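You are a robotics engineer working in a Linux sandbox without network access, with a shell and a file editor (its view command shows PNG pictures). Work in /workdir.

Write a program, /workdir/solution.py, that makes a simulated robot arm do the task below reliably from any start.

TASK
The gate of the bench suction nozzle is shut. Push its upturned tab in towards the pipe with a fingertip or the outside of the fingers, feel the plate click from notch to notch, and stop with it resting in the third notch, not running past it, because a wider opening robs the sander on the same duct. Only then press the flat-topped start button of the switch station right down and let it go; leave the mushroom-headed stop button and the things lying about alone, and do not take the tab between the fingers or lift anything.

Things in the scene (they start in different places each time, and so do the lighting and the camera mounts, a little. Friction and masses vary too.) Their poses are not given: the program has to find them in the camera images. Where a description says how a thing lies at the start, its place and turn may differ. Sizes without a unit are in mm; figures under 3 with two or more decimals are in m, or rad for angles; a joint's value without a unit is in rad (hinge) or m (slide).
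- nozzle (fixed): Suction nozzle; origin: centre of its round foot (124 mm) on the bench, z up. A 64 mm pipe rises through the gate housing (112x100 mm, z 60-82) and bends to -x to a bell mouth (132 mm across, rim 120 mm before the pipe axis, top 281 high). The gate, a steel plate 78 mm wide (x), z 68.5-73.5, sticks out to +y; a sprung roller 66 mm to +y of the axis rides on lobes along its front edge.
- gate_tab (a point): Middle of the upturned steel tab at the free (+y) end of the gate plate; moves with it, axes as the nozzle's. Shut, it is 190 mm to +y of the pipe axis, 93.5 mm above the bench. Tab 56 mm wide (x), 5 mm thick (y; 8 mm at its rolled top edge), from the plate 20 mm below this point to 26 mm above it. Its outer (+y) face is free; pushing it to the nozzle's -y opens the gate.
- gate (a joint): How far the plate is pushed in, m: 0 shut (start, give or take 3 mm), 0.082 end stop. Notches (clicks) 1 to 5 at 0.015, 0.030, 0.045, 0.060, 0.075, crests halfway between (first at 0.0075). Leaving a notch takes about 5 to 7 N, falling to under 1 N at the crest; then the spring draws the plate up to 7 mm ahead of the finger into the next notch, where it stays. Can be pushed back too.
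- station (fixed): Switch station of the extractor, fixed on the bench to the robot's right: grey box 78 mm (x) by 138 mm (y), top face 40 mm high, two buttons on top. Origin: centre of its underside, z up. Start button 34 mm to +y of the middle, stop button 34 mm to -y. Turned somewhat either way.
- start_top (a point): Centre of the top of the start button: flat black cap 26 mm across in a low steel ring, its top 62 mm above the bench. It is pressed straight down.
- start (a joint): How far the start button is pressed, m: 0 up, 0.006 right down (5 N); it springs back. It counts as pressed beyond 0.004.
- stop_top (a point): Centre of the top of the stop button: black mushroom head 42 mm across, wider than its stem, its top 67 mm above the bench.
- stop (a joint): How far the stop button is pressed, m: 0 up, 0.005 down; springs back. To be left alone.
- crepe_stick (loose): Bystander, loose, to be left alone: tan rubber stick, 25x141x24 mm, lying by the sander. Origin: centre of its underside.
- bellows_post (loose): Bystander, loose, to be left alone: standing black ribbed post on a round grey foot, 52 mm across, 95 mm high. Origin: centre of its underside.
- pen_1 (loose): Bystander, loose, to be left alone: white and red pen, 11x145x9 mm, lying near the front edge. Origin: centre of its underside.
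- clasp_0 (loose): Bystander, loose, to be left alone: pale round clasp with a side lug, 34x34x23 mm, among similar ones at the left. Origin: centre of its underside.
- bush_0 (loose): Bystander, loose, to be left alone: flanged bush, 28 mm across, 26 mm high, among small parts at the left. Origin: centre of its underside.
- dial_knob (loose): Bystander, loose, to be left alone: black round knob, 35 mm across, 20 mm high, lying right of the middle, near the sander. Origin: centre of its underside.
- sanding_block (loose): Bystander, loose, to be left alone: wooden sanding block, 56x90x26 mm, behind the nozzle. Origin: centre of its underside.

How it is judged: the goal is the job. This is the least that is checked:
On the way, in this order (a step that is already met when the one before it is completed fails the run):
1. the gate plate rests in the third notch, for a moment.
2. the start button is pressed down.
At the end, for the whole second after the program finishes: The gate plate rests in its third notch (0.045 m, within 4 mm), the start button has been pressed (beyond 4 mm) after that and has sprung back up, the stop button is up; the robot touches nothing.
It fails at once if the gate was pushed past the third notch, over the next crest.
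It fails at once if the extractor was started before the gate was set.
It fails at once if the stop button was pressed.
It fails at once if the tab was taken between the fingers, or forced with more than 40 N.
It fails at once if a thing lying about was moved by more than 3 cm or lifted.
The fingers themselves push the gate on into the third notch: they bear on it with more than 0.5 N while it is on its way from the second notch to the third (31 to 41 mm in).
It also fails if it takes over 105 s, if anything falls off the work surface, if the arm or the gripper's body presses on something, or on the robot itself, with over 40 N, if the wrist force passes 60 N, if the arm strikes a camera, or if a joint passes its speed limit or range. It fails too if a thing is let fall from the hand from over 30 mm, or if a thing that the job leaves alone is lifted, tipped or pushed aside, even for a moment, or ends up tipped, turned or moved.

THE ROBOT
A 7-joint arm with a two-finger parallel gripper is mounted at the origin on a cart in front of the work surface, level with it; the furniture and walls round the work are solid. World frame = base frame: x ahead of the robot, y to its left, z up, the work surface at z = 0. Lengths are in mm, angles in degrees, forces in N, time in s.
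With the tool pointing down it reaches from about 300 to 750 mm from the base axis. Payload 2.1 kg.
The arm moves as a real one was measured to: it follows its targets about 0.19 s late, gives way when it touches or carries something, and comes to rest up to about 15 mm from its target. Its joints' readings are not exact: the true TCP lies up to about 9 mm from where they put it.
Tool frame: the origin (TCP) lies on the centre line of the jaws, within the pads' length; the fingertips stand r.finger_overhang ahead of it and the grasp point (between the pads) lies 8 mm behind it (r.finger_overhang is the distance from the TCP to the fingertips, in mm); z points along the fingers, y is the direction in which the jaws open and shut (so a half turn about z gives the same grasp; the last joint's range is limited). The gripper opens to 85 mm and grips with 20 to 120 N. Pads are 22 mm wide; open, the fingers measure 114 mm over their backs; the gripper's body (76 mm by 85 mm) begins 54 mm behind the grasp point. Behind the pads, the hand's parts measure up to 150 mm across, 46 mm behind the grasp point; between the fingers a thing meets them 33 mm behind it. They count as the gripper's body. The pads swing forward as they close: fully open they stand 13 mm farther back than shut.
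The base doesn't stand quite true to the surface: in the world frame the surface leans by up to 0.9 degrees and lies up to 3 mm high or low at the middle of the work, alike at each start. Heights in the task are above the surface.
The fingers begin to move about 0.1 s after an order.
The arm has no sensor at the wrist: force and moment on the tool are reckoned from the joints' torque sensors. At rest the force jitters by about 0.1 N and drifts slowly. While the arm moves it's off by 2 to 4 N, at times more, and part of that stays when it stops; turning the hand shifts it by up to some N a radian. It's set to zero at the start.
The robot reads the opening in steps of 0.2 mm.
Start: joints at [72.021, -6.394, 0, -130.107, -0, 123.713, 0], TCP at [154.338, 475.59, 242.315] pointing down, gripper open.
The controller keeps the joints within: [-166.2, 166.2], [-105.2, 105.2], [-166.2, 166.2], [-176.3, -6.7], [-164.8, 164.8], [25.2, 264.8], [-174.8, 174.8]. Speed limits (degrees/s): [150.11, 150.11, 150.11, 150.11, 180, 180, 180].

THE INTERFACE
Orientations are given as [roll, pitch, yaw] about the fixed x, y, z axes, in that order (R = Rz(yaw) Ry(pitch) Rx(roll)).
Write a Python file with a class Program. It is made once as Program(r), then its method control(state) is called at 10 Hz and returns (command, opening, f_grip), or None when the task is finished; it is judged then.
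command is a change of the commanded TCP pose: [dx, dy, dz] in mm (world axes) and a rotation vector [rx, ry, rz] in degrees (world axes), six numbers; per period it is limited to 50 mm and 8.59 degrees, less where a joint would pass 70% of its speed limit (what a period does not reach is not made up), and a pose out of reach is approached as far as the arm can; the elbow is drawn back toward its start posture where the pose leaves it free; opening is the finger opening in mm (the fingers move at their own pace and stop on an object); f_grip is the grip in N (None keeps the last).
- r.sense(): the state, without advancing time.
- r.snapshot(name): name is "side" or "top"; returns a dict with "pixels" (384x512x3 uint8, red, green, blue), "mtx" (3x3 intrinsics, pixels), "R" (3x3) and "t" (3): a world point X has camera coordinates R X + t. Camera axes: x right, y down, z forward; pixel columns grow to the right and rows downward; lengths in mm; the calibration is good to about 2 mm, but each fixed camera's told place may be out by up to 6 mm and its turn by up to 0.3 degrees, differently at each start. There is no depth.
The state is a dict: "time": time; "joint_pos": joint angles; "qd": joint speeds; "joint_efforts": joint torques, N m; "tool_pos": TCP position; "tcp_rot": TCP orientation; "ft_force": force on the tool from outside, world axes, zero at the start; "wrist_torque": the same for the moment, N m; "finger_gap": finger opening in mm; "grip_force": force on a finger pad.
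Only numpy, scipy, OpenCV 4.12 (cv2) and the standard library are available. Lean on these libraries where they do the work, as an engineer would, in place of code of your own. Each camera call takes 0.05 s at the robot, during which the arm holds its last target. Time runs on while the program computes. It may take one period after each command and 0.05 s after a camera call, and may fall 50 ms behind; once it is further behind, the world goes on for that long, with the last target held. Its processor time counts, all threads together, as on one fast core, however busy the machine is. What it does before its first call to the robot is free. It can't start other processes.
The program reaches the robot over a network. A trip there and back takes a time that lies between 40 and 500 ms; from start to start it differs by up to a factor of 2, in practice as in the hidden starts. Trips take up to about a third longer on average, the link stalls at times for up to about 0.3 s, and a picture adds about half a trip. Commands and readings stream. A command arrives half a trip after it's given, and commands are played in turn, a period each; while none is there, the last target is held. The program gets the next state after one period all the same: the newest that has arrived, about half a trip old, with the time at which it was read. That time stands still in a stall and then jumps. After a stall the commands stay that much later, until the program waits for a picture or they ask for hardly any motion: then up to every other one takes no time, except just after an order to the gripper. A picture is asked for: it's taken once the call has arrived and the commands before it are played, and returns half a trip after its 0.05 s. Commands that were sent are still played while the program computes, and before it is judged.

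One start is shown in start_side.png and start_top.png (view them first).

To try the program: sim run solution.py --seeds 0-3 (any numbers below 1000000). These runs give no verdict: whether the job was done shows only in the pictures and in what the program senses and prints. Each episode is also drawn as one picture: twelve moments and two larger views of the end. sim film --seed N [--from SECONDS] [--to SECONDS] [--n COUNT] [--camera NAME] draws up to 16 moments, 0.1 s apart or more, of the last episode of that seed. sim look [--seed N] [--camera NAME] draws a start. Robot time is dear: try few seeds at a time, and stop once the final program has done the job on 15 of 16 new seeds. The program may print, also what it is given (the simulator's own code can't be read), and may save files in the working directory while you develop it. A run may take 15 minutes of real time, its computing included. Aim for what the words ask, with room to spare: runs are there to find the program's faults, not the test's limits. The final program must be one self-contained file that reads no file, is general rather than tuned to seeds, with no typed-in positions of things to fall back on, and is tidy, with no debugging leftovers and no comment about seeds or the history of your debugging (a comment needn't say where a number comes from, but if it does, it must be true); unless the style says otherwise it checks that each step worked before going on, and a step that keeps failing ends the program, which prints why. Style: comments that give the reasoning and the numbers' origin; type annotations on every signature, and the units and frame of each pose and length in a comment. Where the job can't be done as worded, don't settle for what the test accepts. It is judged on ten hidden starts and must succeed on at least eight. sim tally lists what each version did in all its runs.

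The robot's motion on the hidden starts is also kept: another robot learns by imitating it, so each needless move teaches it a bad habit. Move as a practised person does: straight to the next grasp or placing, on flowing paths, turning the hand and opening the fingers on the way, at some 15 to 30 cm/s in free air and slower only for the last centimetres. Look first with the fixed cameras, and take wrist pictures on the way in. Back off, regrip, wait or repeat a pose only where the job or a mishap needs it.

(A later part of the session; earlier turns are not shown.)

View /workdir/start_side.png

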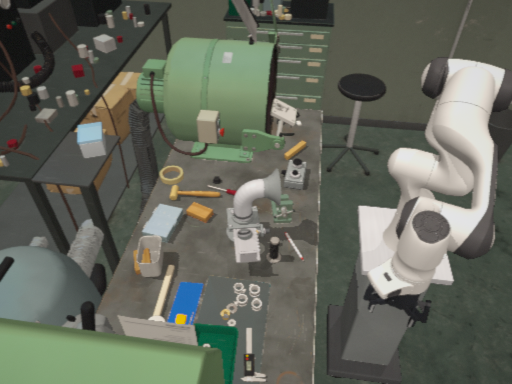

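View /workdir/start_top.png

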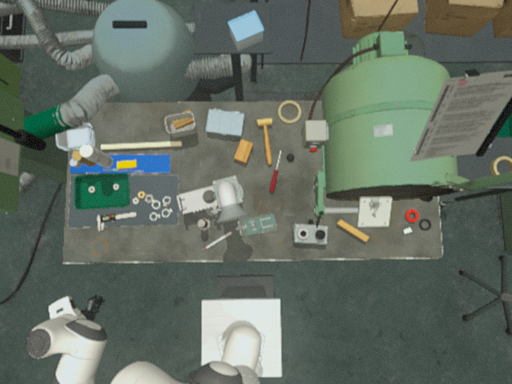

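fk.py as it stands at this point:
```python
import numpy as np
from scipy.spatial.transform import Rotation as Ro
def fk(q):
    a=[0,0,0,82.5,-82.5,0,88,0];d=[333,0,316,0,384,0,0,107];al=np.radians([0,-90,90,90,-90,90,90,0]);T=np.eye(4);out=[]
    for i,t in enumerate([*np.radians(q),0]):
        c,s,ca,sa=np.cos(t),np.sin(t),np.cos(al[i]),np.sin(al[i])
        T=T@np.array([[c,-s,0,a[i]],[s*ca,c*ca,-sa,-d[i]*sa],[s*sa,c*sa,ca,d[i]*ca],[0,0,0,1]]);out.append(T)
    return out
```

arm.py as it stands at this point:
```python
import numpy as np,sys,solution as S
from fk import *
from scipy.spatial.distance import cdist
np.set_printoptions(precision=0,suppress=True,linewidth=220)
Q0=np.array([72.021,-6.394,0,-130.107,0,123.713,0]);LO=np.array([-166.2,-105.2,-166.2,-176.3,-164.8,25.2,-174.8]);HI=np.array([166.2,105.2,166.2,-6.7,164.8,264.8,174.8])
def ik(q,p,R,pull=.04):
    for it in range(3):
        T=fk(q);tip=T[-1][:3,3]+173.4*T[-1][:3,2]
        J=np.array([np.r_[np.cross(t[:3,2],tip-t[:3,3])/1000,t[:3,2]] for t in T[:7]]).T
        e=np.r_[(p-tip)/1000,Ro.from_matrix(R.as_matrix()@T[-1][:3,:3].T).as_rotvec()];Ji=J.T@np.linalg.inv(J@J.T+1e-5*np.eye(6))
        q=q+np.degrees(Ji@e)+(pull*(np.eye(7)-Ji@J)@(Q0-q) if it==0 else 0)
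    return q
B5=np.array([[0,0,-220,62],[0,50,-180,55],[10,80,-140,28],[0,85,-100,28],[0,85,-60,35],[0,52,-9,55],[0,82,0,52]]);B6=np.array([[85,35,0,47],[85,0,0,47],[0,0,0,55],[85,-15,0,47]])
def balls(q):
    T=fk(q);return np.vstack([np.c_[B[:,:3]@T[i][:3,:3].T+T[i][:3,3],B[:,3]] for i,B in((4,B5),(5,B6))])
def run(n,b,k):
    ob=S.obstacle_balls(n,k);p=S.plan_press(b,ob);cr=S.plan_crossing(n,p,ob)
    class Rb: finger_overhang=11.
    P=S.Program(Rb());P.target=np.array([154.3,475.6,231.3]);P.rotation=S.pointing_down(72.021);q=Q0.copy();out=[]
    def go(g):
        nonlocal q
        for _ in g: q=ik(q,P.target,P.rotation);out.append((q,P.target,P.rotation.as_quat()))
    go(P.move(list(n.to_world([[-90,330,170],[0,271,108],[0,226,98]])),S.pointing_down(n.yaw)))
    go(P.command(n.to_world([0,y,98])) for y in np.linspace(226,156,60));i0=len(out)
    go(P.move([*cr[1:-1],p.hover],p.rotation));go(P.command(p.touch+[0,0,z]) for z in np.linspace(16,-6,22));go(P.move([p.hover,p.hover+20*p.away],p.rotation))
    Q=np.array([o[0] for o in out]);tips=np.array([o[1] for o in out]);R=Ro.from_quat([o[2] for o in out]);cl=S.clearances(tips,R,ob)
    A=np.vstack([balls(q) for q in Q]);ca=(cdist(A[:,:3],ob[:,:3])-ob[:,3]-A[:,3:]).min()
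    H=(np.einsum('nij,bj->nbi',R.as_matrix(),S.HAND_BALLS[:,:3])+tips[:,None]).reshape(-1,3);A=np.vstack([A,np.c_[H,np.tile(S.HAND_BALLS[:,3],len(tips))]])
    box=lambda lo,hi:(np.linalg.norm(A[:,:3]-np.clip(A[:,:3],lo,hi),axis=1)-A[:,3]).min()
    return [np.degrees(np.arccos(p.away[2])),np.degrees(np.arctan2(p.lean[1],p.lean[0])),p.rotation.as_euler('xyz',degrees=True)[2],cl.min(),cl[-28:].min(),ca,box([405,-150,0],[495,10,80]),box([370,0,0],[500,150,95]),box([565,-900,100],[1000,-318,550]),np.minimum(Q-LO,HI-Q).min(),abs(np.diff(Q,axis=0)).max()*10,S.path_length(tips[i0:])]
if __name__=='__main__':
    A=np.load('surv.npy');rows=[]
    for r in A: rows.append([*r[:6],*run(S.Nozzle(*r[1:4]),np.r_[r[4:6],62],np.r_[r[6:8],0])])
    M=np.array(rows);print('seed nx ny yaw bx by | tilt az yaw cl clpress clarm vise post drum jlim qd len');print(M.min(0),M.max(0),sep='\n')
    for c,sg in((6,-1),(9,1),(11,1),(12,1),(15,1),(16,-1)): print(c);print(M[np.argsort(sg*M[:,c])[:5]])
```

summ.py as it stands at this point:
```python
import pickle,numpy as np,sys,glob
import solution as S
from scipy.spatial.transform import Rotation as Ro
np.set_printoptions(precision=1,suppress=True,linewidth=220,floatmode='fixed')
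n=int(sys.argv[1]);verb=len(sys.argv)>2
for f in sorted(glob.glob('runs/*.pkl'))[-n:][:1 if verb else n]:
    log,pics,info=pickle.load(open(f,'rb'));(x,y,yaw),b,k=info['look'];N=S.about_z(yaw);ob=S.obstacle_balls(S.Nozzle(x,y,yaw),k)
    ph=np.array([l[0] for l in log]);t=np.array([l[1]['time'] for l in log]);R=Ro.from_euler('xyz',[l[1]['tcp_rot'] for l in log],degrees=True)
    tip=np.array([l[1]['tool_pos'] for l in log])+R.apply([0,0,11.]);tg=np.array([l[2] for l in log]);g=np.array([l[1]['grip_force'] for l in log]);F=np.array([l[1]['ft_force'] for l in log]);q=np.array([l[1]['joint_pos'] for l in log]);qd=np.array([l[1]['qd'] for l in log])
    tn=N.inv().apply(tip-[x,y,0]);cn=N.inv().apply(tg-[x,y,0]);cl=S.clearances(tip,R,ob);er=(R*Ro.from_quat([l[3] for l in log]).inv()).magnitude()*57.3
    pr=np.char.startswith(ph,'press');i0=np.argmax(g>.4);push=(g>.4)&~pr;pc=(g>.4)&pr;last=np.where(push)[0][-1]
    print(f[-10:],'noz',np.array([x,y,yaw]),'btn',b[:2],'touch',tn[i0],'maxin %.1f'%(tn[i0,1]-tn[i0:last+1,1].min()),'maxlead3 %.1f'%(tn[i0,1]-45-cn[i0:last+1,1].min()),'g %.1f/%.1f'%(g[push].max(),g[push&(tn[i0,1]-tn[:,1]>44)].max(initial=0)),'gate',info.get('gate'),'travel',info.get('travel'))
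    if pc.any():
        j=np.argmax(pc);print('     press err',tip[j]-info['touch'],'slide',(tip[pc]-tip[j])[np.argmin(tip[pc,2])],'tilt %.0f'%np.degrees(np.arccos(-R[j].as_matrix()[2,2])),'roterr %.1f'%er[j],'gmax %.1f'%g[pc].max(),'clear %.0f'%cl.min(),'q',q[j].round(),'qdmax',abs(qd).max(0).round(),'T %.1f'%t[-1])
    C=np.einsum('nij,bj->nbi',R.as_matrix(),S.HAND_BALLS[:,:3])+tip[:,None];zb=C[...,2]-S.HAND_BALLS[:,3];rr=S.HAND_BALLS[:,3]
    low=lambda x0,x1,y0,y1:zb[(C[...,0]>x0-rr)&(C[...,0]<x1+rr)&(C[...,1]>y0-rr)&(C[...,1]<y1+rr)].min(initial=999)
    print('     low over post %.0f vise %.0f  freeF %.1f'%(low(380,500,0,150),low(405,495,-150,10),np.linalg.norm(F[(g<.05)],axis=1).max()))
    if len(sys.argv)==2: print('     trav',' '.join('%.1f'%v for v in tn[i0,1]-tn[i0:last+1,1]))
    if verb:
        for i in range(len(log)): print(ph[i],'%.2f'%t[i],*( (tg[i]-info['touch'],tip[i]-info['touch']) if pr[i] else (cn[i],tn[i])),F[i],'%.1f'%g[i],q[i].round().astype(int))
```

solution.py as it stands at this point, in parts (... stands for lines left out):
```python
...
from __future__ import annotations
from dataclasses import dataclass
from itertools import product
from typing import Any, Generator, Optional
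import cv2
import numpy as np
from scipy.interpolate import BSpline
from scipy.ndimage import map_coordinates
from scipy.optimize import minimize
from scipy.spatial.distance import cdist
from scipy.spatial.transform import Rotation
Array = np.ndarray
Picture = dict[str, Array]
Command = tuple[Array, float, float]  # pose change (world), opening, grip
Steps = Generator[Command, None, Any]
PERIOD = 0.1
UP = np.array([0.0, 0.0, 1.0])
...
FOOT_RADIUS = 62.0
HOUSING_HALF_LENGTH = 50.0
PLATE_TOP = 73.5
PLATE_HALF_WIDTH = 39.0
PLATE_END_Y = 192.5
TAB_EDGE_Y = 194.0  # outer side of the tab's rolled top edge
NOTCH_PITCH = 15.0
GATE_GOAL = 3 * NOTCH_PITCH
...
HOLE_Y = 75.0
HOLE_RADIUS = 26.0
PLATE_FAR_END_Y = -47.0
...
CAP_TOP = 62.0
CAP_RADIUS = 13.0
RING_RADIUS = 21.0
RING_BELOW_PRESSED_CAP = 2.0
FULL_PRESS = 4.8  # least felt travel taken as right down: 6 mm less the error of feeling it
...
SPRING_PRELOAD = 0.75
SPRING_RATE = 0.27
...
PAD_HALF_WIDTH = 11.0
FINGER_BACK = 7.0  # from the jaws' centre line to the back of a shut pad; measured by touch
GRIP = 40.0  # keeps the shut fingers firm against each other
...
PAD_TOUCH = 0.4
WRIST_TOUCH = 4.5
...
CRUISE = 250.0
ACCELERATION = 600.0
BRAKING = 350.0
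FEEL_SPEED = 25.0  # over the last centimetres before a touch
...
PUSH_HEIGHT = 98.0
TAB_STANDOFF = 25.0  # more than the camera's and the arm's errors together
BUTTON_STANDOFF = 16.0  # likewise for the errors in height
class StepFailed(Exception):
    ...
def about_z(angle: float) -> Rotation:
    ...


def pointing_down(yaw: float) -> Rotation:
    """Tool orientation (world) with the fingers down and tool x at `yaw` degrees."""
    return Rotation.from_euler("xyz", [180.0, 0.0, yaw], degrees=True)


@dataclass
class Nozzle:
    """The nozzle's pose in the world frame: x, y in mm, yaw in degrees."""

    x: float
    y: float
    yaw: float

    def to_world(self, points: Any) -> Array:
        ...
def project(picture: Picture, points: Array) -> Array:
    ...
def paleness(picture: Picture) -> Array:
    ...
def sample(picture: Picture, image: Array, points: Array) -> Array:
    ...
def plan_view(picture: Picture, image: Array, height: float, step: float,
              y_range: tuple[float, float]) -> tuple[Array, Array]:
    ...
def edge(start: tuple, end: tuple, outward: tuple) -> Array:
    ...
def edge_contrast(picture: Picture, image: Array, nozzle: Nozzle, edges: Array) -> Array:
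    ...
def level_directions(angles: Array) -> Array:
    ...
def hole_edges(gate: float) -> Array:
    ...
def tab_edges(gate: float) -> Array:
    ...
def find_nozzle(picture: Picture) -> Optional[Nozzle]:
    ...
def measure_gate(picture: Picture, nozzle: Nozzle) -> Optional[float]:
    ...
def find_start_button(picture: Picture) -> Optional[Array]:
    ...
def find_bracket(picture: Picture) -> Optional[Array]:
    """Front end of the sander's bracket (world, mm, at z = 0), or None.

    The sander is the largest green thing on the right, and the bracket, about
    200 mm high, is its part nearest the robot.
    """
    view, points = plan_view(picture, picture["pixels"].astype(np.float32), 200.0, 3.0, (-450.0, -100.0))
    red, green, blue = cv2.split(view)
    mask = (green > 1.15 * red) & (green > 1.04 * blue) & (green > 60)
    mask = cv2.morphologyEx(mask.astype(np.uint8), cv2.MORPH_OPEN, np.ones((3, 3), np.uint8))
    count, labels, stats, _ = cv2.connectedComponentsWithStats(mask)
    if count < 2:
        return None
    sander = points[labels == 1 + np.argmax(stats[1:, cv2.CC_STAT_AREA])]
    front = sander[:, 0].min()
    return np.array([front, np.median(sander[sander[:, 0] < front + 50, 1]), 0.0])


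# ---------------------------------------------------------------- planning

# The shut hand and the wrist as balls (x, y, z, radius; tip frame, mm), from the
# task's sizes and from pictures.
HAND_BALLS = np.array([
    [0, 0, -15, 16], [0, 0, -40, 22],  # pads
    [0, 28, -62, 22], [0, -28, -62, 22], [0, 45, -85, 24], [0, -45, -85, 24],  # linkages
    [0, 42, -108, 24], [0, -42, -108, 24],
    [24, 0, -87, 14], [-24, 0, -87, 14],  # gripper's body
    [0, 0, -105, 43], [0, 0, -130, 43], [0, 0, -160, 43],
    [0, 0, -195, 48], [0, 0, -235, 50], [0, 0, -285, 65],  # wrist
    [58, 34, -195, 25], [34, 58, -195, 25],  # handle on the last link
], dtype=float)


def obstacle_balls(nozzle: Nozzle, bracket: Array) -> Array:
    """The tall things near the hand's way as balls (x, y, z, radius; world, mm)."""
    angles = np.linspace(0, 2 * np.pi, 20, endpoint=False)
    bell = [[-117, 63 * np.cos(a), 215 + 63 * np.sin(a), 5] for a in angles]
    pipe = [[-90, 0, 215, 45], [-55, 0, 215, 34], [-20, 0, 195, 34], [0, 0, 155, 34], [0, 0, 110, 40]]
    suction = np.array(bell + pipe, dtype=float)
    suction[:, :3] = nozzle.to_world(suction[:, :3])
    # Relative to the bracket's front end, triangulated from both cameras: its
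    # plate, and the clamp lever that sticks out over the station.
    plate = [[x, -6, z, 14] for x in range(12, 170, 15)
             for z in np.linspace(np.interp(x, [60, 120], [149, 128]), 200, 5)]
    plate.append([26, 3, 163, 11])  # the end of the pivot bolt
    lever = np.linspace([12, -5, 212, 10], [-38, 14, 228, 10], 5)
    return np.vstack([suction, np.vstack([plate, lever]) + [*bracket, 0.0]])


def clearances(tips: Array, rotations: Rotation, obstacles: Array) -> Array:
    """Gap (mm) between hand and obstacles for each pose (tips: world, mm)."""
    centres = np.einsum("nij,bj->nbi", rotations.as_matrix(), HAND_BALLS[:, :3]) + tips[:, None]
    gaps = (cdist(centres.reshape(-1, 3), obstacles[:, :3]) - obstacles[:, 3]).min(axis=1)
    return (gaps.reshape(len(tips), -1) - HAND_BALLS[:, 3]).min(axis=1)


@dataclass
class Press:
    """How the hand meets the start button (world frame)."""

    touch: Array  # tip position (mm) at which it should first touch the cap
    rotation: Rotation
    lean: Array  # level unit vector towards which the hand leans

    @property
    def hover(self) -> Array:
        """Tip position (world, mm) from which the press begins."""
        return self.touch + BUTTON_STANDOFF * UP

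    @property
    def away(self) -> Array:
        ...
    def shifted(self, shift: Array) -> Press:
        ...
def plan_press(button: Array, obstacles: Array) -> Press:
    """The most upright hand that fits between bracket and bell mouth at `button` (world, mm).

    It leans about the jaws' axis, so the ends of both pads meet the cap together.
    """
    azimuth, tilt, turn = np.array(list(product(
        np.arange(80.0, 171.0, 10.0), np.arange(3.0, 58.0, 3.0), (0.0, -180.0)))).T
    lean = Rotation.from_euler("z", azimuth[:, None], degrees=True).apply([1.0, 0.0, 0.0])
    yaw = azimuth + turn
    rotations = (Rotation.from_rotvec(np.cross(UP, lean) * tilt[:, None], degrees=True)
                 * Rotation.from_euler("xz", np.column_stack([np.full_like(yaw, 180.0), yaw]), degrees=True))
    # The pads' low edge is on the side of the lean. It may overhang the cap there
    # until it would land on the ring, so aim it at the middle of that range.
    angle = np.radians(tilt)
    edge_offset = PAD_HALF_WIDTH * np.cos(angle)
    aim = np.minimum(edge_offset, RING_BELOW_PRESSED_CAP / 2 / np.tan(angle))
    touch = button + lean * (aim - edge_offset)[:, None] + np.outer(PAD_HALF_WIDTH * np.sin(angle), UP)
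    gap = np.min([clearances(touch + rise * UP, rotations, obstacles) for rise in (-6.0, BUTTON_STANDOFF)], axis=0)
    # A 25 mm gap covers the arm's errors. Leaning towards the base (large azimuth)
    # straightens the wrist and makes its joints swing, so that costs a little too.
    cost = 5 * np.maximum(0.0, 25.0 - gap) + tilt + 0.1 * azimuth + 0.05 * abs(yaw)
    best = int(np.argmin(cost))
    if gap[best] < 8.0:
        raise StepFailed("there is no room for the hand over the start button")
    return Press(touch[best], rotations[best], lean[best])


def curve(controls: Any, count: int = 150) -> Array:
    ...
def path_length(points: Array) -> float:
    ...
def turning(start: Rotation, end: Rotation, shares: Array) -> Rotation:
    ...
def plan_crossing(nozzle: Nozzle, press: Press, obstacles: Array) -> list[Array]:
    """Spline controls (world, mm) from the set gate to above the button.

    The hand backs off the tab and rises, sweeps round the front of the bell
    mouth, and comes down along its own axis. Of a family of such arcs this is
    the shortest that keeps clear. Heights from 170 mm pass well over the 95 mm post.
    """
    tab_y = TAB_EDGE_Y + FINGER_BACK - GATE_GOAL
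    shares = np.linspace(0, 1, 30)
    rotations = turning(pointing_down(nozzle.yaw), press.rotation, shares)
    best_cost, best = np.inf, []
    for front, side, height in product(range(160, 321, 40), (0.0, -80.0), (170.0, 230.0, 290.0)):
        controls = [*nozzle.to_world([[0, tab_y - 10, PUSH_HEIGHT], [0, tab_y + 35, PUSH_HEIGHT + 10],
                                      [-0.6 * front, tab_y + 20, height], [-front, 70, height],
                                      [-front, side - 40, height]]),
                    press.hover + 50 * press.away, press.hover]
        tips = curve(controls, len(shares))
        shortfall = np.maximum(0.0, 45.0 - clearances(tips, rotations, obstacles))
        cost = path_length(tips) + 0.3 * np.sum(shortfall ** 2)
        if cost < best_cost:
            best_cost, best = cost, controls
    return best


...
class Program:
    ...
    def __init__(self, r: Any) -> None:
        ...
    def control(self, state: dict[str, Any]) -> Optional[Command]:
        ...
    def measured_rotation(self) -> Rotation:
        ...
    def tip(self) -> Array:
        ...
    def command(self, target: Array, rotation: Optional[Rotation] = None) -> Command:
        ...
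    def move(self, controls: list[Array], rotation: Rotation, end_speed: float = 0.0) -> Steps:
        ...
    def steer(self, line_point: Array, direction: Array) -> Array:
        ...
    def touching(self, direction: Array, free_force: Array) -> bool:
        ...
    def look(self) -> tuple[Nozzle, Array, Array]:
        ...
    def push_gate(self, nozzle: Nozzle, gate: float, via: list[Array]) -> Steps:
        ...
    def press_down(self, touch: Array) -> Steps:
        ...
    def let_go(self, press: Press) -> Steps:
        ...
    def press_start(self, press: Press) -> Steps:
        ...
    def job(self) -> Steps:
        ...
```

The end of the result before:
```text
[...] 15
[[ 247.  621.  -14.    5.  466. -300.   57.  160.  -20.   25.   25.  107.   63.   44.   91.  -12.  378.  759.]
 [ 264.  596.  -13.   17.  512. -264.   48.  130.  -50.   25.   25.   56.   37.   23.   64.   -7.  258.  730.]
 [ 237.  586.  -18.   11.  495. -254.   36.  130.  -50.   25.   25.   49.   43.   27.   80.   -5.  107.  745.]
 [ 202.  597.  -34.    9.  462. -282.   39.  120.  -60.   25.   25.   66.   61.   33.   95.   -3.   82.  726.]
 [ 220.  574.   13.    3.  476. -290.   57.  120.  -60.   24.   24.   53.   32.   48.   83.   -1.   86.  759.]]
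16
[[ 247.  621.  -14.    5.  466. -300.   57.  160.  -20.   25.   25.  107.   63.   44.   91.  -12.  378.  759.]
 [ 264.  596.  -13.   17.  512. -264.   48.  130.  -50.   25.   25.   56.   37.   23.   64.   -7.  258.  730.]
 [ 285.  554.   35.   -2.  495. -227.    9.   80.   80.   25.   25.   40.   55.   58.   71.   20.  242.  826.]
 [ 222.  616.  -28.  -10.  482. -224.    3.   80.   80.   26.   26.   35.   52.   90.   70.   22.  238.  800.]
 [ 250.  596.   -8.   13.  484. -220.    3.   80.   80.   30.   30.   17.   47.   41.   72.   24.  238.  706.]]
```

```bash
cd /workdir; python3 - <<'E'
s=open('solution.py').read()
def rep(a,b):
    global s
    assert s.count(a)==1,a
    s=s.replace(a,b)
rep('''], dtype=float)


def obstacle_balls''','''], dtype=float)
# The forearm as balls (back from joint 6, sideways along its axis, radius; mm). It
# bulges to one side. The radii include 10 mm for the elbow's unknown swing.
FOREARM_BALLS = np.array([[0, -10, 68], [5, 78, 62], [70, 85, 42], [125, 80, 40], [190, 35, 70]], dtype=float)
CLUTTER_TOP = 100.0  # the post is 95 mm high, the vice and the loose things less


def wrist_posture(tips: Array, rotations: Rotation) -> tuple[Array, Array, Array]:
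    """Forearm balls' centres (world, mm) and joints 6 and 7 (degrees) for tip poses (world, mm).

    The link sizes are a Franka arm's, which reproduce the task's start pose. The
    elbow is taken to be upright, where the controller draws it.
    """
    shoulder, upper_arm, forearm, wrist_offset, tip_to_wrist = 333.0, 326.6, 392.8, 88.0, 280.4
    forearm_skew = np.radians(12.1)  # between its axis and the line from elbow to wrist
    along = rotations.apply([0.0, 0.0, 1.0])
    hub = tips - tip_to_wrist * along
    wrist = hub
    for _ in range(4):  # the wrist's offset points along the forearm, which in turn depends on it
        reach, rise = np.hypot(wrist[:, 0], wrist[:, 1]), wrist[:, 2] - shoulder
        span = np.hypot(reach, rise)
        at_wrist = np.arccos(np.clip((forearm ** 2 + span ** 2 - upper_arm ** 2) / (2 * forearm * span), -1, 1))
        pitch = np.arctan2(rise, reach) - at_wrist - forearm_skew
        axis = np.column_stack([wrist[:, :2] * (np.cos(pitch) / reach)[:, None], np.sin(pitch)])
        sideways = np.cross(axis, along)
        sideways /= np.linalg.norm(sideways, axis=1, keepdims=True)
        offset = np.cross(along, sideways)
        wrist = hub - wrist_offset * offset
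    centres = (wrist[:, None] - FOREARM_BALLS[:, :1] * axis[:, None] + FOREARM_BALLS[:, 1:2] * sideways[:, None])
    joint_6 = 180.0 - np.degrees(np.arccos(np.sum(axis * along, axis=1)))
    offset_in_tool = rotations.inv().apply(offset)
    return centres, joint_6, np.degrees(np.arctan2(-offset_in_tool[:, 1], offset_in_tool[:, 0]))


def obstacle_balls''')
a=s.index("def clearances");b=s.index("@dataclass\nclass Press")
s=s[:a]+'''def assess(tips: Array, rotations: Rotation, obstacles: Array) -> tuple[Array, Array]:
    """For each tip pose (world, mm): the least gap (mm) and the wrist's strain (degrees).

    The strain is how far joint 7 comes within 25 degrees of its limit, and
    joint 6 within 25 degrees of straight, where joints 5 and 7 swing wildly.
    """
    forearm, joint_6, joint_7 = wrist_posture(tips, rotations)
    hand = np.einsum("nij,bj->nbi", rotations.as_matrix(), HAND_BALLS[:, :3]) + tips[:, None]
    centres = np.concatenate([hand, forearm], axis=1)
    radii = np.r_[HAND_BALLS[:, 3], FOREARM_BALLS[:, 2]]
    distances = (cdist(centres.reshape(-1, 3), obstacles[:, :3]) - obstacles[:, 3]).min(axis=1)
    gaps = (distances.reshape(len(tips), -1) - radii).min(axis=1)
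    over_clutter = (forearm[..., 2] - FOREARM_BALLS[:, 2]).min(axis=1) - CLUTTER_TOP
    strain = np.maximum(0.0, abs(joint_7) - 150.0) + np.maximum(0.0, joint_6 - 155.0)
    return np.minimum(gaps, over_clutter), strain


'''+s[b:]
a=s.index("    gap = np.min([clearances");b=s.index("    best = int(np.argmin(cost))")
s=s[:a]+'''    pressed_gap, strain = assess(touch - 6.0 * UP, rotations, obstacles)
    hover_gap, _ = assess(touch + BUTTON_STANDOFF * UP, rotations, obstacles)
    gap = np.minimum(pressed_gap, hover_gap)
    # A 25 mm gap covers the arm's errors; given that, lean and turn as little as may be.
    cost = 5 * np.maximum(0.0, 25.0 - gap) + 2 * strain + tilt + 0.1 * azimuth + 0.05 * abs(yaw)
'''+s[b:]
rep("""        shortfall = np.maximum(0.0, 45.0 - clearances(tips, rotations, obstacles))
        cost = path_length(tips) + 0.3 * np.sum(shortfall ** 2)
""","""        gaps, strain = assess(tips, rotations, obstacles)
        # At speed the arm cuts corners, so it wants a wider gap than at the button.
        cost = path_length(tips) + 0.3 * np.sum(np.maximum(0.0, 45.0 - gaps) ** 2 + strain ** 2)
""")
rep("np.arange(80.0, 171.0, 10.0)","np.arange(80.0, 161.0, 5.0)")
rep("Heights from 170 mm pass well over the 95 mm post.","Heights from 170 mm pass well over the clutter.")
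open('solution.py','w').write(s)
for f in('arm.py','summ.py','off.py'):
    t=open(f).read().replace("S.clearances(tips,R,ob)","S.assess(tips,R,ob)[0]").replace("S.clearances(tip,R,ob)","S.assess(tip,R,ob)[0]");open(f,'w').write(t)
E
python3 - <<'E'
import pickle,glob,numpy as np,solution as S,arm
from fk import *
np.set_printoptions(precision=0,suppress=True,linewidth=200)
for f in sorted(glob.glob('runs/*.pkl')):
    log,_,_=pickle.load(open(f,'rb'));log=log[::3]
    R=Ro.from_euler('xyz',[l[1]['tcp_rot'] for l in log],degrees=True);tip=np.array([l[1]['tool_pos'] for l in log])+R.apply([0,0,11.]);q=np.array([l[1]['joint_pos'] for l in log])
    c,j6,j7=S.wrist_posture(tip,R);true=np.array([(fk(x)[4]@[0,78,-5,1])[:3] for x in q])
    print(np.array([np.linalg.norm(c[:,1]-true,axis=1).max(),np.linalg.norm(c[-1,1]-true[-1]),abs(j6-q[:,5]).max(),abs(j7-q[:,6]).max()]),q[-1],j7[-1].round())
E
OMP_NUM_THREADS=1 python3 arm.py
```

```text
[12.  6.  0.  6.] [ -13.   19.   -7. -125.    0.  144. -100.] -97.0
[11.  6.  0.  5.] [ -15.   18.   -8. -124.   -0.  143. -102.] -99.0
[20.  7.  1. 10.] [ -13.   15.  -11. -129.    0.  144. -104.] -100.0
[12.  1.  1.  6.] [ -26.   10.   -4. -142.  -84.  159.  120.] 119.0
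[12.  7.  5.  6.] [   2.   25.  -17. -119.  -51.  133.  -53.] -50.0
[13.  1.  1.  6.] [ -20.   13.   -3. -139.  -96.  150.  135.] 135.0
[11.  8.  2.  5.] [  -9.   14.  -14. -134.  -35.  152.  -82.] -78.0
[11.  9.  2.  5.] [  -9.   16.  -13. -131.  -20.  148.  -84.] -80.0
[12.  8.  4.  6.] [  -3.   21.  -14. -124.  -40.  140.  -63.] -59.0
seed nx ny yaw bx by | tilt az yaw cl clpress clarm vise post drum jlim qd len
[   0.  554.  -36.  -11.  394. -300.    3.   80. -100.   18.   18.  -25.   18.   17.   41.  -26.   48.  660.]
[ 319.  664.  114.   17.  567. -196.   57.  150.  150.   42.   42.   98.   71.  139.  128.   46.  242.  876.]
6
[[ 247.  621.  -14.    5.  466. -300.   57.  150.  150.   24.   24.   98.   56.   49.   91.  -26.  132.  717.]
 [ 220.  574.   13.    3.  476. -290.   57.  120.  120.   24.   24.   53.   18.   44.   83.   -0.   83.  861.]
 [ 279.  598.   17.   -6.  490. -284.   57.  120.  120.   25.   25.   61.   18.   66.   72.   10.   74.  842.]
 [ 223.  616.  -28.   -2.  476. -287.   54.  120.  120.   25.   25.   75.   28.   55.   84.   14.   79.  729.]
 [ 281.  637.    2.    2.  513. -280.   54.  115.  -65.   24.   24.   51.   30.   59.   55.   12.   95.  735.]]
9
[[ 242.  591.  -30.    6.  526. -263.   24.  100.  -80.   18.   18.  -25.   70.   57.   50.   28.   57.  805.]
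 [ 237.  586.  -18.   11.  495. -254.   24.   85.   85.   21.   21.    8.   60.   40.   66.   39.   64.  786.]
 [ 297.  582.  -20.   -2.  498. -266.   30.   85.   85.   21.   21.    7.   59.   72.   60.   37.   58.  824.]
 [   6.  640.   38.   -9.  526. -269.   39.   85.   85.   22.   26.   53.   53.  126.   48.   45.   48.  876.]
 [ 214.  620.  -24.   15.  531. -248.   18.   90.  -90.   22.   22.  -22.   71.   35.   58.   13.   75.  731.]]
11
[[ 306.  565.   -2.   14.  518. -216.   18.  120.  -60.   27.   27.  -25.   46.   17.   87.   24.   52.  789.]
 [ 242.  591.  -30.    6.  526. -263.   24.  100.  -80.   18.   18.  -25.   70.   57.   50.   28.   57.  805.]
 [ 214.  620.  -24.   15.  531. -248.   18.   90.  -90.   22.   22.  -22.   71.   35.   58.   13.   75.  731.]
 [ 201.  629.  -19.   10.  538. -214.    9.  125.  -55.   25.   25.   -5.   55.   78.   45.   37.   50.  770.]
 [ 301.  647.    4.   15.  567. -206.    9.  130.  -50.   26.   26.   -4.   69.   44.   41.   17.   57.  731.]]
12
[[ 279.  598.   17.   -6.  490. -284.   57.  120.  120.   25.   25.   61.   18.   66.   72.   10.   74.  842.]
 [ 220.  574.   13.    3.  476. -290.   57.  120.  120.   24.   24.   53.   18.   44.   83.   -0.   83.  861.]
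 [   2.  585.  -20.  -10.  444. -196.    3.   80.   80.   32.   32.   72.   24.   79.  116.   22.  195.  752.]
 [ 223.  616.  -28.   -2.  476. -287.   54.  120.  120.   25.   25.   75.   28.   55.   84.   14.   79.  729.]
 [ 239.  632.  -33.   -3.  471. -292.   54.  125.  125.   25.   25.   97.   29.   60.   87.   15.   86.  721.]]
15
[[ 247.  621.  -14.    5.  466. -300.   57.  150.  150.   24.   24.   98.   56.   49.   91.  -26.  132.  717.]
 [ 264.  596.  -13.   17.  512. -264.   45.  125.  -55.   25.   25.   42.   40.   23.   64.   -5.  142.  731.]
 [ 308.  618.  -34.   11.  478. -250.   39.  115.  -65.   30.   30.   50.   36.   35.   96.   -4.   78.  751.]
 [ 202.  597.  -34.    9.  462. -282.   42.  115.  -65.   26.   27.   52.   54.   33.   95.   -2.   79.  731.]
 [ 259.  615.   -5.   14.  518. -268.   48.  120.  -60.   25.   25.   42.   35.   34.   58.   -1.   94.  739.]]
16
[[ 285.  554.   35.   -2.  495. -227.    9.   80.   80.   25.   25.   40.   55.   58.   71.   20.  242.  826.]
 [ 222.  616.  -28.  -10.  482. -224.    3.   80.   80.   26.   26.   35.   52.   90.   70.   22.  238.  800.]
 [ 250.  596.   -8.   13.  484. -220.    3.   80.   80.   30.   30.   17.   47.   41.   72.   24.  238.  706.]
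 [   2.  585.  -20.  -10.  444. -196.    3.   80.   80.   32.   32.   72.   24.   79.  116.   22.  195.  752.]
 [ 298.  569.   52.    0.  508. -221.    3.   80.   80.   25.   25.   66.   50.   75.   59.   21.  178.  813.]]
```

```bash
cd /workdir; python3 - <<'E'
t=open('arm.py').read().replace("@(Q0-q) if","@((Q0-q)*WM) if").replace("def ik(","WM=np.array([0,0,1,0,0,0,0.])\ndef ik(");open('arm.py','w').write(t)
import pickle,glob,numpy as np,arm
from fk import *
np.set_printoptions(precision=1,suppress=True,linewidth=200)
logs=[pickle.load(open(f,'rb'))[0] for f in sorted(glob.glob('runs/*.pkl'))[:7]]
for W in ([0,0,1,0,0,0,0],[0,1,1,1,0,0,0],[0,1,1,1,1,1,0],[0,0,1,0,1,0,0]):
  for pull in(.03,.06,.1,.15):
    arm.WM=np.array(W,float);E=[]
    for log in logs:
        q=arm.Q0.copy();Q=[]
        for l in log: q=arm.ik(q,l[2],Ro.from_quat(l[3]),pull);Q.append(q)
        E.append(np.array(Q)[:-5]-np.array([l[1]['joint_pos'] for l in log])[5:])
    print(W,pull,np.sqrt((np.vstack(E)**2).mean(0)))
E
```

```text
[0, 0, 1, 0, 0, 0, 0] 0.03 [7.1 3.3 8.1 3.1 4.6 1.8 4.4]
[0, 0, 1, 0, 0, 0, 0] 0.06 [2.5 3.2 3.  3.1 2.5 1.6 3.3]
[0, 0, 1, 0, 0, 0, 0] 0.1 [3.  3.2 2.8 3.1 2.6 1.7 3.1]
[0, 0, 1, 0, 0, 0, 0] 0.15 [4.8 3.2 4.5 3.1 3.2 1.7 3.2]
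[0, 1, 1, 1, 0, 0, 0] 0.03 [5.7 3.3 6.5 3.1 3.9 1.7 4. ]
[0, 1, 1, 1, 0, 0, 0] 0.06 [2.1 3.2 2.3 3.1 2.4 1.6 3.1]
[0, 1, 1, 1, 0, 0, 0] 0.1 [3.6 3.2 3.3 3.1 2.8 1.7 3.1]
[0, 1, 1, 1, 0, 0, 0] 0.15 [5.2 3.2 4.9 3.1 3.5 1.7 3.3]
[0, 1, 1, 1, 1, 1, 0] 0.03 [4.2 3.3 4.8 3.1 3.2 1.7 3.6]
[0, 1, 1, 1, 1, 1, 0] 0.06 [1.6 3.2 1.  3.1 2.1 1.6 3. ]
[0, 1, 1, 1, 1, 1, 0] 0.1 [3.5 3.2 2.9 3.1 2.7 1.6 3. ]
[0, 1, 1, 1, 1, 1, 0] 0.15 [5.  3.2 4.5 3.1 3.3 1.6 3.2]
[0, 0, 1, 0, 1, 0, 0] 0.03 [5.2 3.3 6.  3.1 3.6 1.8 3.9]
[0, 0, 1, 0, 1, 0, 0] 0.06 [1.7 3.2 1.4 3.1 2.  1.7 3. ]
[0, 0, 1, 0, 1, 0, 0] 0.1 [3.4 3.2 2.8 3.1 2.5 1.7 3. ]
[0, 0, 1, 0, 1, 0, 0] 0.15 [5.  3.2 4.5 3.1 3.1 1.8 3.1]
```

```bash
cd /workdir; sed -i 's/WM=np.array(\[0,0,1,0,0,0,0.\])/WM=np.array([0,1,1,1,1,1,0.])/; s/pull=.04/pull=.06/' arm.py; OMP_NUM_THREADS=1 python3 arm.py
```

```text
seed nx ny yaw bx by | tilt az yaw cl clpress clarm vise post drum jlim qd len
[   0.  554.  -36.  -11.  394. -300.    3.   80. -100.   18.   18.   21.   18.   17.   41.  -22.   40.  660.]
[ 319.  664.  114.   17.  567. -196.   57.  150.  150.   42.   42.   94.   71.  139.  128.   46.  157.  876.]
6
[[ 247.  621.  -14.    5.  466. -300.   57.  150.  150.   24.   24.   94.   56.   49.   91.  -22.  154.  717.]
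 [ 220.  574.   13.    3.  476. -290.   57.  120.  120.   24.   24.   53.   18.   44.   83.   -1.   97.  861.]
 [ 279.  598.   17.   -6.  490. -284.   57.  120.  120.   25.   25.   61.   18.   66.   72.   10.   82.  842.]
 [ 223.  616.  -28.   -2.  476. -287.   54.  120.  120.   25.   25.   76.   28.   55.   84.   14.   88.  729.]
 [ 281.  637.    2.    2.  513. -280.   54.  115.  -65.   24.   24.   51.   30.   59.   55.   11.   74.  735.]]
9
[[ 242.  591.  -30.    6.  526. -263.   24.  100.  -80.   18.   18.   28.   70.   57.   50.   27.   44.  805.]
 [ 237.  586.  -18.   11.  495. -254.   24.   85.   85.   21.   21.   26.   60.   40.   66.   38.   56.  786.]
 [ 297.  582.  -20.   -2.  498. -266.   30.   85.   85.   21.   21.   22.   59.   72.   60.   36.   56.  824.]
 [   6.  640.   38.   -9.  526. -269.   39.   85.   85.   22.   26.   53.   53.  133.   48.   45.   52.  876.]
 [ 214.  620.  -24.   15.  531. -248.   18.   90.  -90.   22.   22.   25.   71.   35.   58.   12.   55.  731.]]
11
[[ 206.  586.    8.   -3.  514. -245.   18.   80.   80.   24.   24.   21.   65.   74.   60.   26.   60.  814.]
 [ 297.  582.  -20.   -2.  498. -266.   30.   85.   85.   21.   21.   22.   59.   72.   60.   36.   56.  824.]
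 [ 201.  629.  -19.   10.  538. -214.    9.  125.  -55.   25.   25.   23.   55.   78.   45.   36.   40.  770.]
 [ 301.  647.    4.   15.  567. -206.    9.  130.  -50.   26.   26.   24.   69.   44.   41.   16.   49.  731.]
 [ 226.  595.   22.   13.  508. -260.   30.   80.   80.   25.   25.   25.   57.   52.   58.   42.   50.  810.]]
12
[[ 279.  598.   17.   -6.  490. -284.   57.  120.  120.   25.   25.   61.   18.   66.   72.   10.   82.  842.]
 [ 220.  574.   13.    3.  476. -290.   57.  120.  120.   24.   24.   53.   18.   44.   83.   -1.   97.  861.]
 [   2.  585.  -20.  -10.  444. -196.    3.   80.   80.   32.   32.   45.   24.   79.  116.   21.   71.  752.]
 [ 223.  616.  -28.   -2.  476. -287.   54.  120.  120.   25.   25.   76.   28.   55.   84.   14.   88.  729.]
 [ 239.  632.  -33.   -3.  471. -292.   54.  125.  125.   25.   25.   93.   29.   60.   87.   15.   94.  721.]]
15
[[ 247.  621.  -14.    5.  466. -300.   57.  150.  150.   24.   24.   94.   56.   49.   91.  -22.  154.  717.]
 [ 264.  596.  -13.   17.  512. -264.   45.  125.  -55.   25.   25.   44.   40.   23.   64.   -8.  144.  731.]
 [ 308.  618.  -34.   11.  478. -250.   39.  115.  -65.   30.   30.   51.   36.   35.   96.   -7.  125.  751.]
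 [ 202.  597.  -34.    9.  462. -282.   42.  115.  -65.   26.   27.   53.   54.   33.   95.   -4.  144.  731.]
 [ 259.  615.   -5.   14.  518. -268.   48.  120.  -60.   25.   25.   43.   35.   34.   58.   -3.  157.  739.]]
16
[[ 259.  615.   -5.   14.  518. -268.   48.  120.  -60.   25.   25.   43.   35.   34.   58.   -3.  157.  739.]
 [ 247.  621.  -14.    5.  466. -300.   57.  150.  150.   24.   24.   94.   56.   49.   91.  -22.  154.  717.]
 [ 202.  597.  -34.    9.  462. -282.   42.  115.  -65.   26.   27.   53.   54.   33.   95.   -4.  144.  731.]
 [ 264.  596.  -13.   17.  512. -264.   45.  125.  -55.   25.   25.   44.   40.   23.   64.   -8.  144.  731.]
 [ 308.  618.  -34.   11.  478. -250.   39.  115.  -65.   30.   30.   51.   36.   35.   96.   -7.  125.  751.]]
```

```bash
cd /workdir; sed -i 's/^    Q=np.array/    global Q\n    Q=np.array/' arm.py; python3 - <<'E'
import arm,numpy as np,solution as S
A=np.load('surv.npy')
for s in(259,308,202,247,220):
    r=A[A[:,0]==s][0];o=arm.run(S.Nozzle(*r[1:4]),np.r_[r[4:6],62],np.r_[r[6:8],0]);Q=arm.Q;print(s,np.array(o));print(Q[-66:-24:3,[0,2,4,5,6]].T,Q[-8])
E
```

```text
259 [ 48. 120. -60.  25.  25.  43.  35.  34.  58.  -3. 157. 739.]
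[[  17.   17.   17.   19.   20.   15.    5.  -11.  -41.  -85. -108. -122. -127. -128.]
 [  -3.   -2.   -2.   -2.   -2.    1.    7.   13.   31.   67.   89.  100.  105.  106.]
 [   1.    1.    1.   -1.   -8.  -18.  -27.  -36.  -50.  -57.  -46.  -40.  -36.  -34.]
 [ 137.  137.  137.  139.  143.  146.  148.  156.  171.  188.  195.  197.  199.  199.]
 [   0.   -0.    1.    7.   19.   36.   51.   63.   82.  102.  104.  101.   99.   97.]] [-130.  -56.  110. -145.  -24.  200.   91.]
308 [ 39. 115. -65.  30.  30.  51.  36.  35.  96.  -7. 125. 751.]
[[  14.   14.   16.   17.   15.    9.    1.  -12.  -36.  -72. -107. -125. -129. -129.]
 [  -2.   -2.   -2.   -2.   -1.    4.    7.   10.   20.   49.   83.  101.  104.  105.]
 [   1.    1.    0.   -4.  -12.  -18.  -22.  -28.  -38.  -51.  -58.  -53.  -49.  -45.]
 [ 137.  137.  138.  141.  144.  144.  143.  149.  164.  175.  178.  183.  186.  186.]
 [  -1.   -0.    3.   12.   28.   43.   53.   60.   72.   92.  105.  105.  102.   99.]] [-131.  -40.  110. -148.  -31.  190.   90.]
202 [ 42. 115. -65.  26.  27.  53.  54.  33.  95.  -4. 144. 731.]
[[  15.   14.   16.   17.   17.   11.    3.  -12.  -37.  -78. -112. -127. -130. -130.]
 [  -3.   -2.   -2.   -2.   -1.    3.    8.   12.   24.   55.   85.   98.  101.  102.]
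 [   1.    1.    1.   -3.  -10.  -18.  -24.  -31.  -44.  -61.  -63.  -56.  -51.  -47.]
 [ 138.  138.  137.  140.  143.  144.  144.  151.  165.  178.  188.  194.  195.  196.]
 [   3.    2.    5.   13.   28.   44.   56.   65.   80.  102.  113.  109.  105.  102.]] [-133.  -47.  108. -150.  -31.  197.   90.]
247 [ 57. 150. 150.  24.  24.  94.  56.  49.  91. -22. 154. 717.]
[[  15.   15.   15.   18.   20.   21.   20.   14.    1.   -4.   -4.   -7.  -11.  -14.]
 [  -2.   -2.   -1.   -1.   -0.    1.    2.   -0.   -7.  -18.  -26.  -25.  -22.  -19.]
 [   1.    1.    1.   -3.  -11.  -24.  -41.  -66. -106. -149. -177. -186. -187. -187.]
 [ 134.  135.  134.  133.  129.  126.  127.  134.  146.  151.  150.  148.  147.  147.]
 [   7.    7.    8.    9.    5.   -4.  -16.  -28.  -29.  -18.   -3.    6.    8.    8.]] [ -28.   14.   -5. -145. -186.  144.    4.]
220 [ 57. 120. 120.  24.  24.  53.  18.  44.  83.  -1.  97. 861.]
[[  19.   21.   23.   25.   27.   28.   27.   19.    6.   -3.   -7.  -10.  -12.  -13.]
 [  -2.   -1.   -0.    2.    4.    5.    4.    1.   -3.   -7.  -10.  -11.  -10.   -9.]
 [   1.   -0.   -4.   -9.  -15.  -23.  -35.  -54.  -81. -106. -120. -124. -126. -127.]
 [ 137.  136.  133.  126.  119.  114.  112.  118.  129.  136.  139.  141.  142.  142.]
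 [  13.   16.   15.   12.    4.   -6.  -20.  -32.  -36.  -31.  -26.  -23.  -22.  -22.]] [ -18.   16.   -4. -142. -129.  140.  -19.]
```

```bash
cd /workdir; python3 - <<'E'
s=open('solution.py').read()
def rep(a,b):
    global s
    assert s.count(a)==1,a
    s=s.replace(a,b)
rep("-> tuple[Array, Array, Array]:\n    \"\"\"Forearm balls' centres (world, mm) and joints 6 and 7 (degrees)","-> tuple[Array, Array]:\n    \"\"\"Forearm balls' centres (world, mm) and joints 5 to 7 (degrees)")
a=s.index("    centres = (wrist[:, None]");b=s.index("def obstacle_balls")
s=s[:a]+'''    centres = wrist[:, None] - FOREARM_BALLS[:, :1] * axis[:, None] + FOREARM_BALLS[:, 1:2] * sideways[:, None]
    level = np.cross(UP, axis) / np.cos(pitch)[:, None]  # joint 6's axis with joint 5 at zero
    offset_in_tool = rotations.inv().apply(offset)
    joints = [np.arctan2(np.sum(np.cross(level, sideways) * axis, axis=1), np.sum(level * sideways, axis=1)),
              np.arccos(-np.sum(axis * along, axis=1)),
              np.arctan2(-offset_in_tool[:, 1], offset_in_tool[:, 0])]
    return centres, np.degrees(np.column_stack(joints))


'''+s[b:]
rep('''    The strain is how far joint 7 comes within 25 degrees of its limit, and
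    joint 6 within 25 degrees of straight, where joints 5 and 7 swing wildly.
''','''    The strain is how far joints 5 to 7 go beyond WRIST_COMFORT.
''')
rep("forearm, joint_6, joint_7 = wrist_posture","forearm, joints = wrist_posture")
rep("np.maximum(0.0, abs(joint_7) - 150.0) + np.maximum(0.0, joint_6 - 155.0)","np.maximum(0.0, abs(joints) - WRIST_COMFORT).sum(axis=1)")
rep("CLUTTER_TOP =","""# Joints 5 and 7 stay well inside their limits, and joint 6 well short of a straight
# wrist (180), near which a small turn of the hand swings the whole arm about.
WRIST_COMFORT = np.array([135.0, 148.0, 150.0])
CLUTTER_TOP =""")
rep("product(range(160, 321, 40), (0.0, -80.0), (170.0, 230.0, 290.0))","product(range(80, 321, 40), (0.0, -80.0), range(170, 351, 45))")
rep("0.3 * np.sum(np.maximum(0.0, 45.0 - gaps) ** 2 + strain ** 2)","np.sum(0.3 * np.maximum(0.0, 45.0 - gaps) ** 2 + strain ** 2)")
rep("+ 2 * strain +","+ 3 * strain +")
open('solution.py','w').write(s)
t=open('arm.py').read()
t=t.replace("S.path_length(tips[i0:])]","S.path_length(tips[i0:]),abs(Q[i0:,2]).max(),Q[:,5].max(),S.wrist_posture(tips,R)[1][:,1].max(),tips[:,2].max()]").replace("qd len'","qd len q3 q6 q6cf z'").replace("(16,-1))","(16,-1),(18,-1),(19,-1))").replace("(12,1),","")
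open('arm.py','w').write(t)
E
OMP_NUM_THREADS=1 python3 arm.py
```

```text
seed nx ny yaw bx by | tilt az yaw cl clpress clarm vise post drum jlim qd len q3 q6 q6cf z
[   0.  554.  -36.  -11.  394. -300.    3.   80. -100.   17.   17.   15.   18.   17.   27.   -8.   31.  660.    3.  138.  135.  231.]
[ 319.  664.  114.   17.  567. -196.   57.  145.  120.   43.   52.   99.   71.  147.  132.   46.  150.  948.  112.  207.  162.  350.]
6
[[ 239.  632.  -33.   -3.  471. -292.   57.  110.  110.   24.   24.   63.   18.   55.   86.   15.   73.  769.   12.  138.  136.  231.]
 [ 220.  574.   13.    3.  476. -290.   57.  120.  120.   24.   24.   53.   18.   44.   83.   -1.   97.  861.   11.  142.  140.  231.]
 [ 247.  621.  -14.    5.  466. -300.   57.  120.  120.   23.   23.   99.   18.   45.   89.   11.   90.  755.   13.  143.  141.  231.]
 [ 279.  598.   17.   -6.  490. -284.   57.  120.  120.   25.   25.   61.   18.   66.   72.   10.   82.  842.   13.  143.  140.  231.]
 [ 281.  637.    2.    2.  513. -280.   54.  115.  -65.   24.   24.   51.   30.   59.   55.   11.   74.  735.   11.  146.  144.  231.]]
9
[[ 242.  591.  -30.    6.  526. -263.   24.   95.  -85.   17.   17.   15.   70.   57.   50.   42.   40.  831.   13.  153.  150.  350.]
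 [ 237.  586.  -18.   11.  495. -254.   24.   85.   85.   21.   21.   26.   60.   40.   66.   41.   56.  830.   15.  149.  146.  350.]
 [ 297.  582.  -20.   -2.  498. -266.   30.   85.   85.   21.   21.   22.   59.   74.   60.   44.   58.  843.   14.  147.  143.  350.]
 [ 267.  616.  -34.  -11.  478. -262.   27.   90.  -90.   21.   21.   49.   60.   84.   73.   15.   52.  828.    8.  151.  149.  231.]
 [ 214.  620.  -24.   15.  531. -248.   18.   90.  -90.   22.   22.   25.   71.   35.   58.   12.   55.  731.    6.  149.  148.  231.]]
11
[[ 242.  591.  -30.    6.  526. -263.   24.   95.  -85.   17.   17.   15.   70.   57.   50.   42.   40.  831.   13.  153.  150.  350.]
 [ 206.  586.    8.   -3.  514. -245.   18.   80.   80.   24.   24.   21.   65.   71.   60.   25.   60.  801.   19.  147.  145.  231.]
 [ 297.  582.  -20.   -2.  498. -266.   30.   85.   85.   21.   21.   22.   59.   74.   60.   44.   58.  843.   14.  147.  143.  350.]
 [ 306.  565.   -2.   14.  518. -216.   18.  120.  -60.   27.   27.   22.   46.   17.   87.   39.   35.  818.   12.  164.  162.  350.]
 [ 301.  647.    4.   15.  567. -206.    3.  145.  -35.   23.   23.   24.   69.   89.   27.   43.   31.  816.   14.  146.  146.  350.]]
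15
[[ 259.  615.   -5.   14.  518. -268.   48.  120.  -60.   25.   25.   43.   35.   43.   58.   -8.  146.  812.  111.  200.  153.  231.]
 [ 308.  618.  -34.   11.  478. -250.   48.  115.  -65.   27.   27.   46.   22.   38.   99.   -2.  121.  692.   71.  170.  149.  231.]
 [ 314.  615.  -26.    4.  484. -278.   48.  115.  -65.   26.   26.   49.   40.   44.   78.   -1.  105.  753.   42.  164.  149.  231.]
 [ 220.  574.   13.    3.  476. -290.   57.  120.  120.   24.   24.   53.   18.   44.   83.   -1.   97.  861.   11.  142.  140.  231.]
 [ 215.  618.  -29.   -1.  480. -266.   48.  115.  -65.   35.   35.   50.   32.   49.   88.    0.   90.  759.   28.  157.  148.  231.]]
16
[[ 264.  596.  -13.   17.  512. -264.   48.  125.  -55.   25.   25.   42.   35.   32.   64.    0.  150.  948.  112.  207.  159.  350.]
 [ 259.  615.   -5.   14.  518. -268.   48.  120.  -60.   25.   25.   43.   35.   43.   58.   -8.  146.  812.  111.  200.  153.  231.]
 [ 308.  618.  -34.   11.  478. -250.   48.  115.  -65.   27.   27.   46.   22.   38.   99.   -2.  121.  692.   71.  170.  149.  231.]
 [ 202.  597.  -34.    9.  462. -282.   48.  115.  -65.   30.   30.   53.   44.   36.   96.    2.  109.  682.   44.  164.  150.  231.]
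 [ 314.  615.  -26.    4.  484. -278.   48.  115.  -65.   26.   26.   49.   40.   44.   78.   -1.  105.  753.   42.  164.  149.  231.]]
18
[[ 264.  596.  -13.   17.  512. -264.   48.  125.  -55.   25.   25.   42.   35.   32.   64.    0.  150.  948.  112.  207.  159.  350.]
 [ 259.  615.   -5.   14.  518. -268.   48.  120.  -60.   25.   25.   43.   35.   43.   58.   -8.  146.  812.  111.  200.  153.  231.]
 [ 308.  618.  -34.   11.  478. -250.   48.  115.  -65.   27.   27.   46.   22.   38.   99.   -2.  121.  692.   71.  170.  149.  231.]
 [ 202.  597.  -34.    9.  462. -282.   48.  115.  -65.   30.   30.   53.   44.   36.   96.    2.  109.  682.   44.  164.  150.  231.]
 [ 314.  615.  -26.    4.  484. -278.   48.  115.  -65.   26.   26.   49.   40.   44.   78.   -1.  105.  753.   42.  164.  149.  231.]]
19
[[ 264.  596.  -13.   17.  512. -264.   48.  125.  -55.   25.   25.   42.   35.   32.   64.    0.  150.  948.  112.  207.  159.  350.]
 [ 259.  615.   -5.   14.  518. -268.   48.  120.  -60.   25.   25.   43.   35.   43.   58.   -8.  146.  812.  111.  200.  153.  231.]
 [ 308.  618.  -34.   11.  478. -250.   48.  115.  -65.   27.   27.   46.   22.   38.   99.   -2.  121.  692.   71.  170.  149.  231.]
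 [ 202.  597.  -34.    9.  462. -282.   48.  115.  -65.   30.   30.   53.   44.   36.   96.    2.  109.  682.   44.  164.  150.  231.]
 [ 306.  565.   -2.   14.  518. -216.   18.  120.  -60.   27.   27.   22.   46.   17.   87.   39.   35.  818.   12.  164.  162.  350.]]
```

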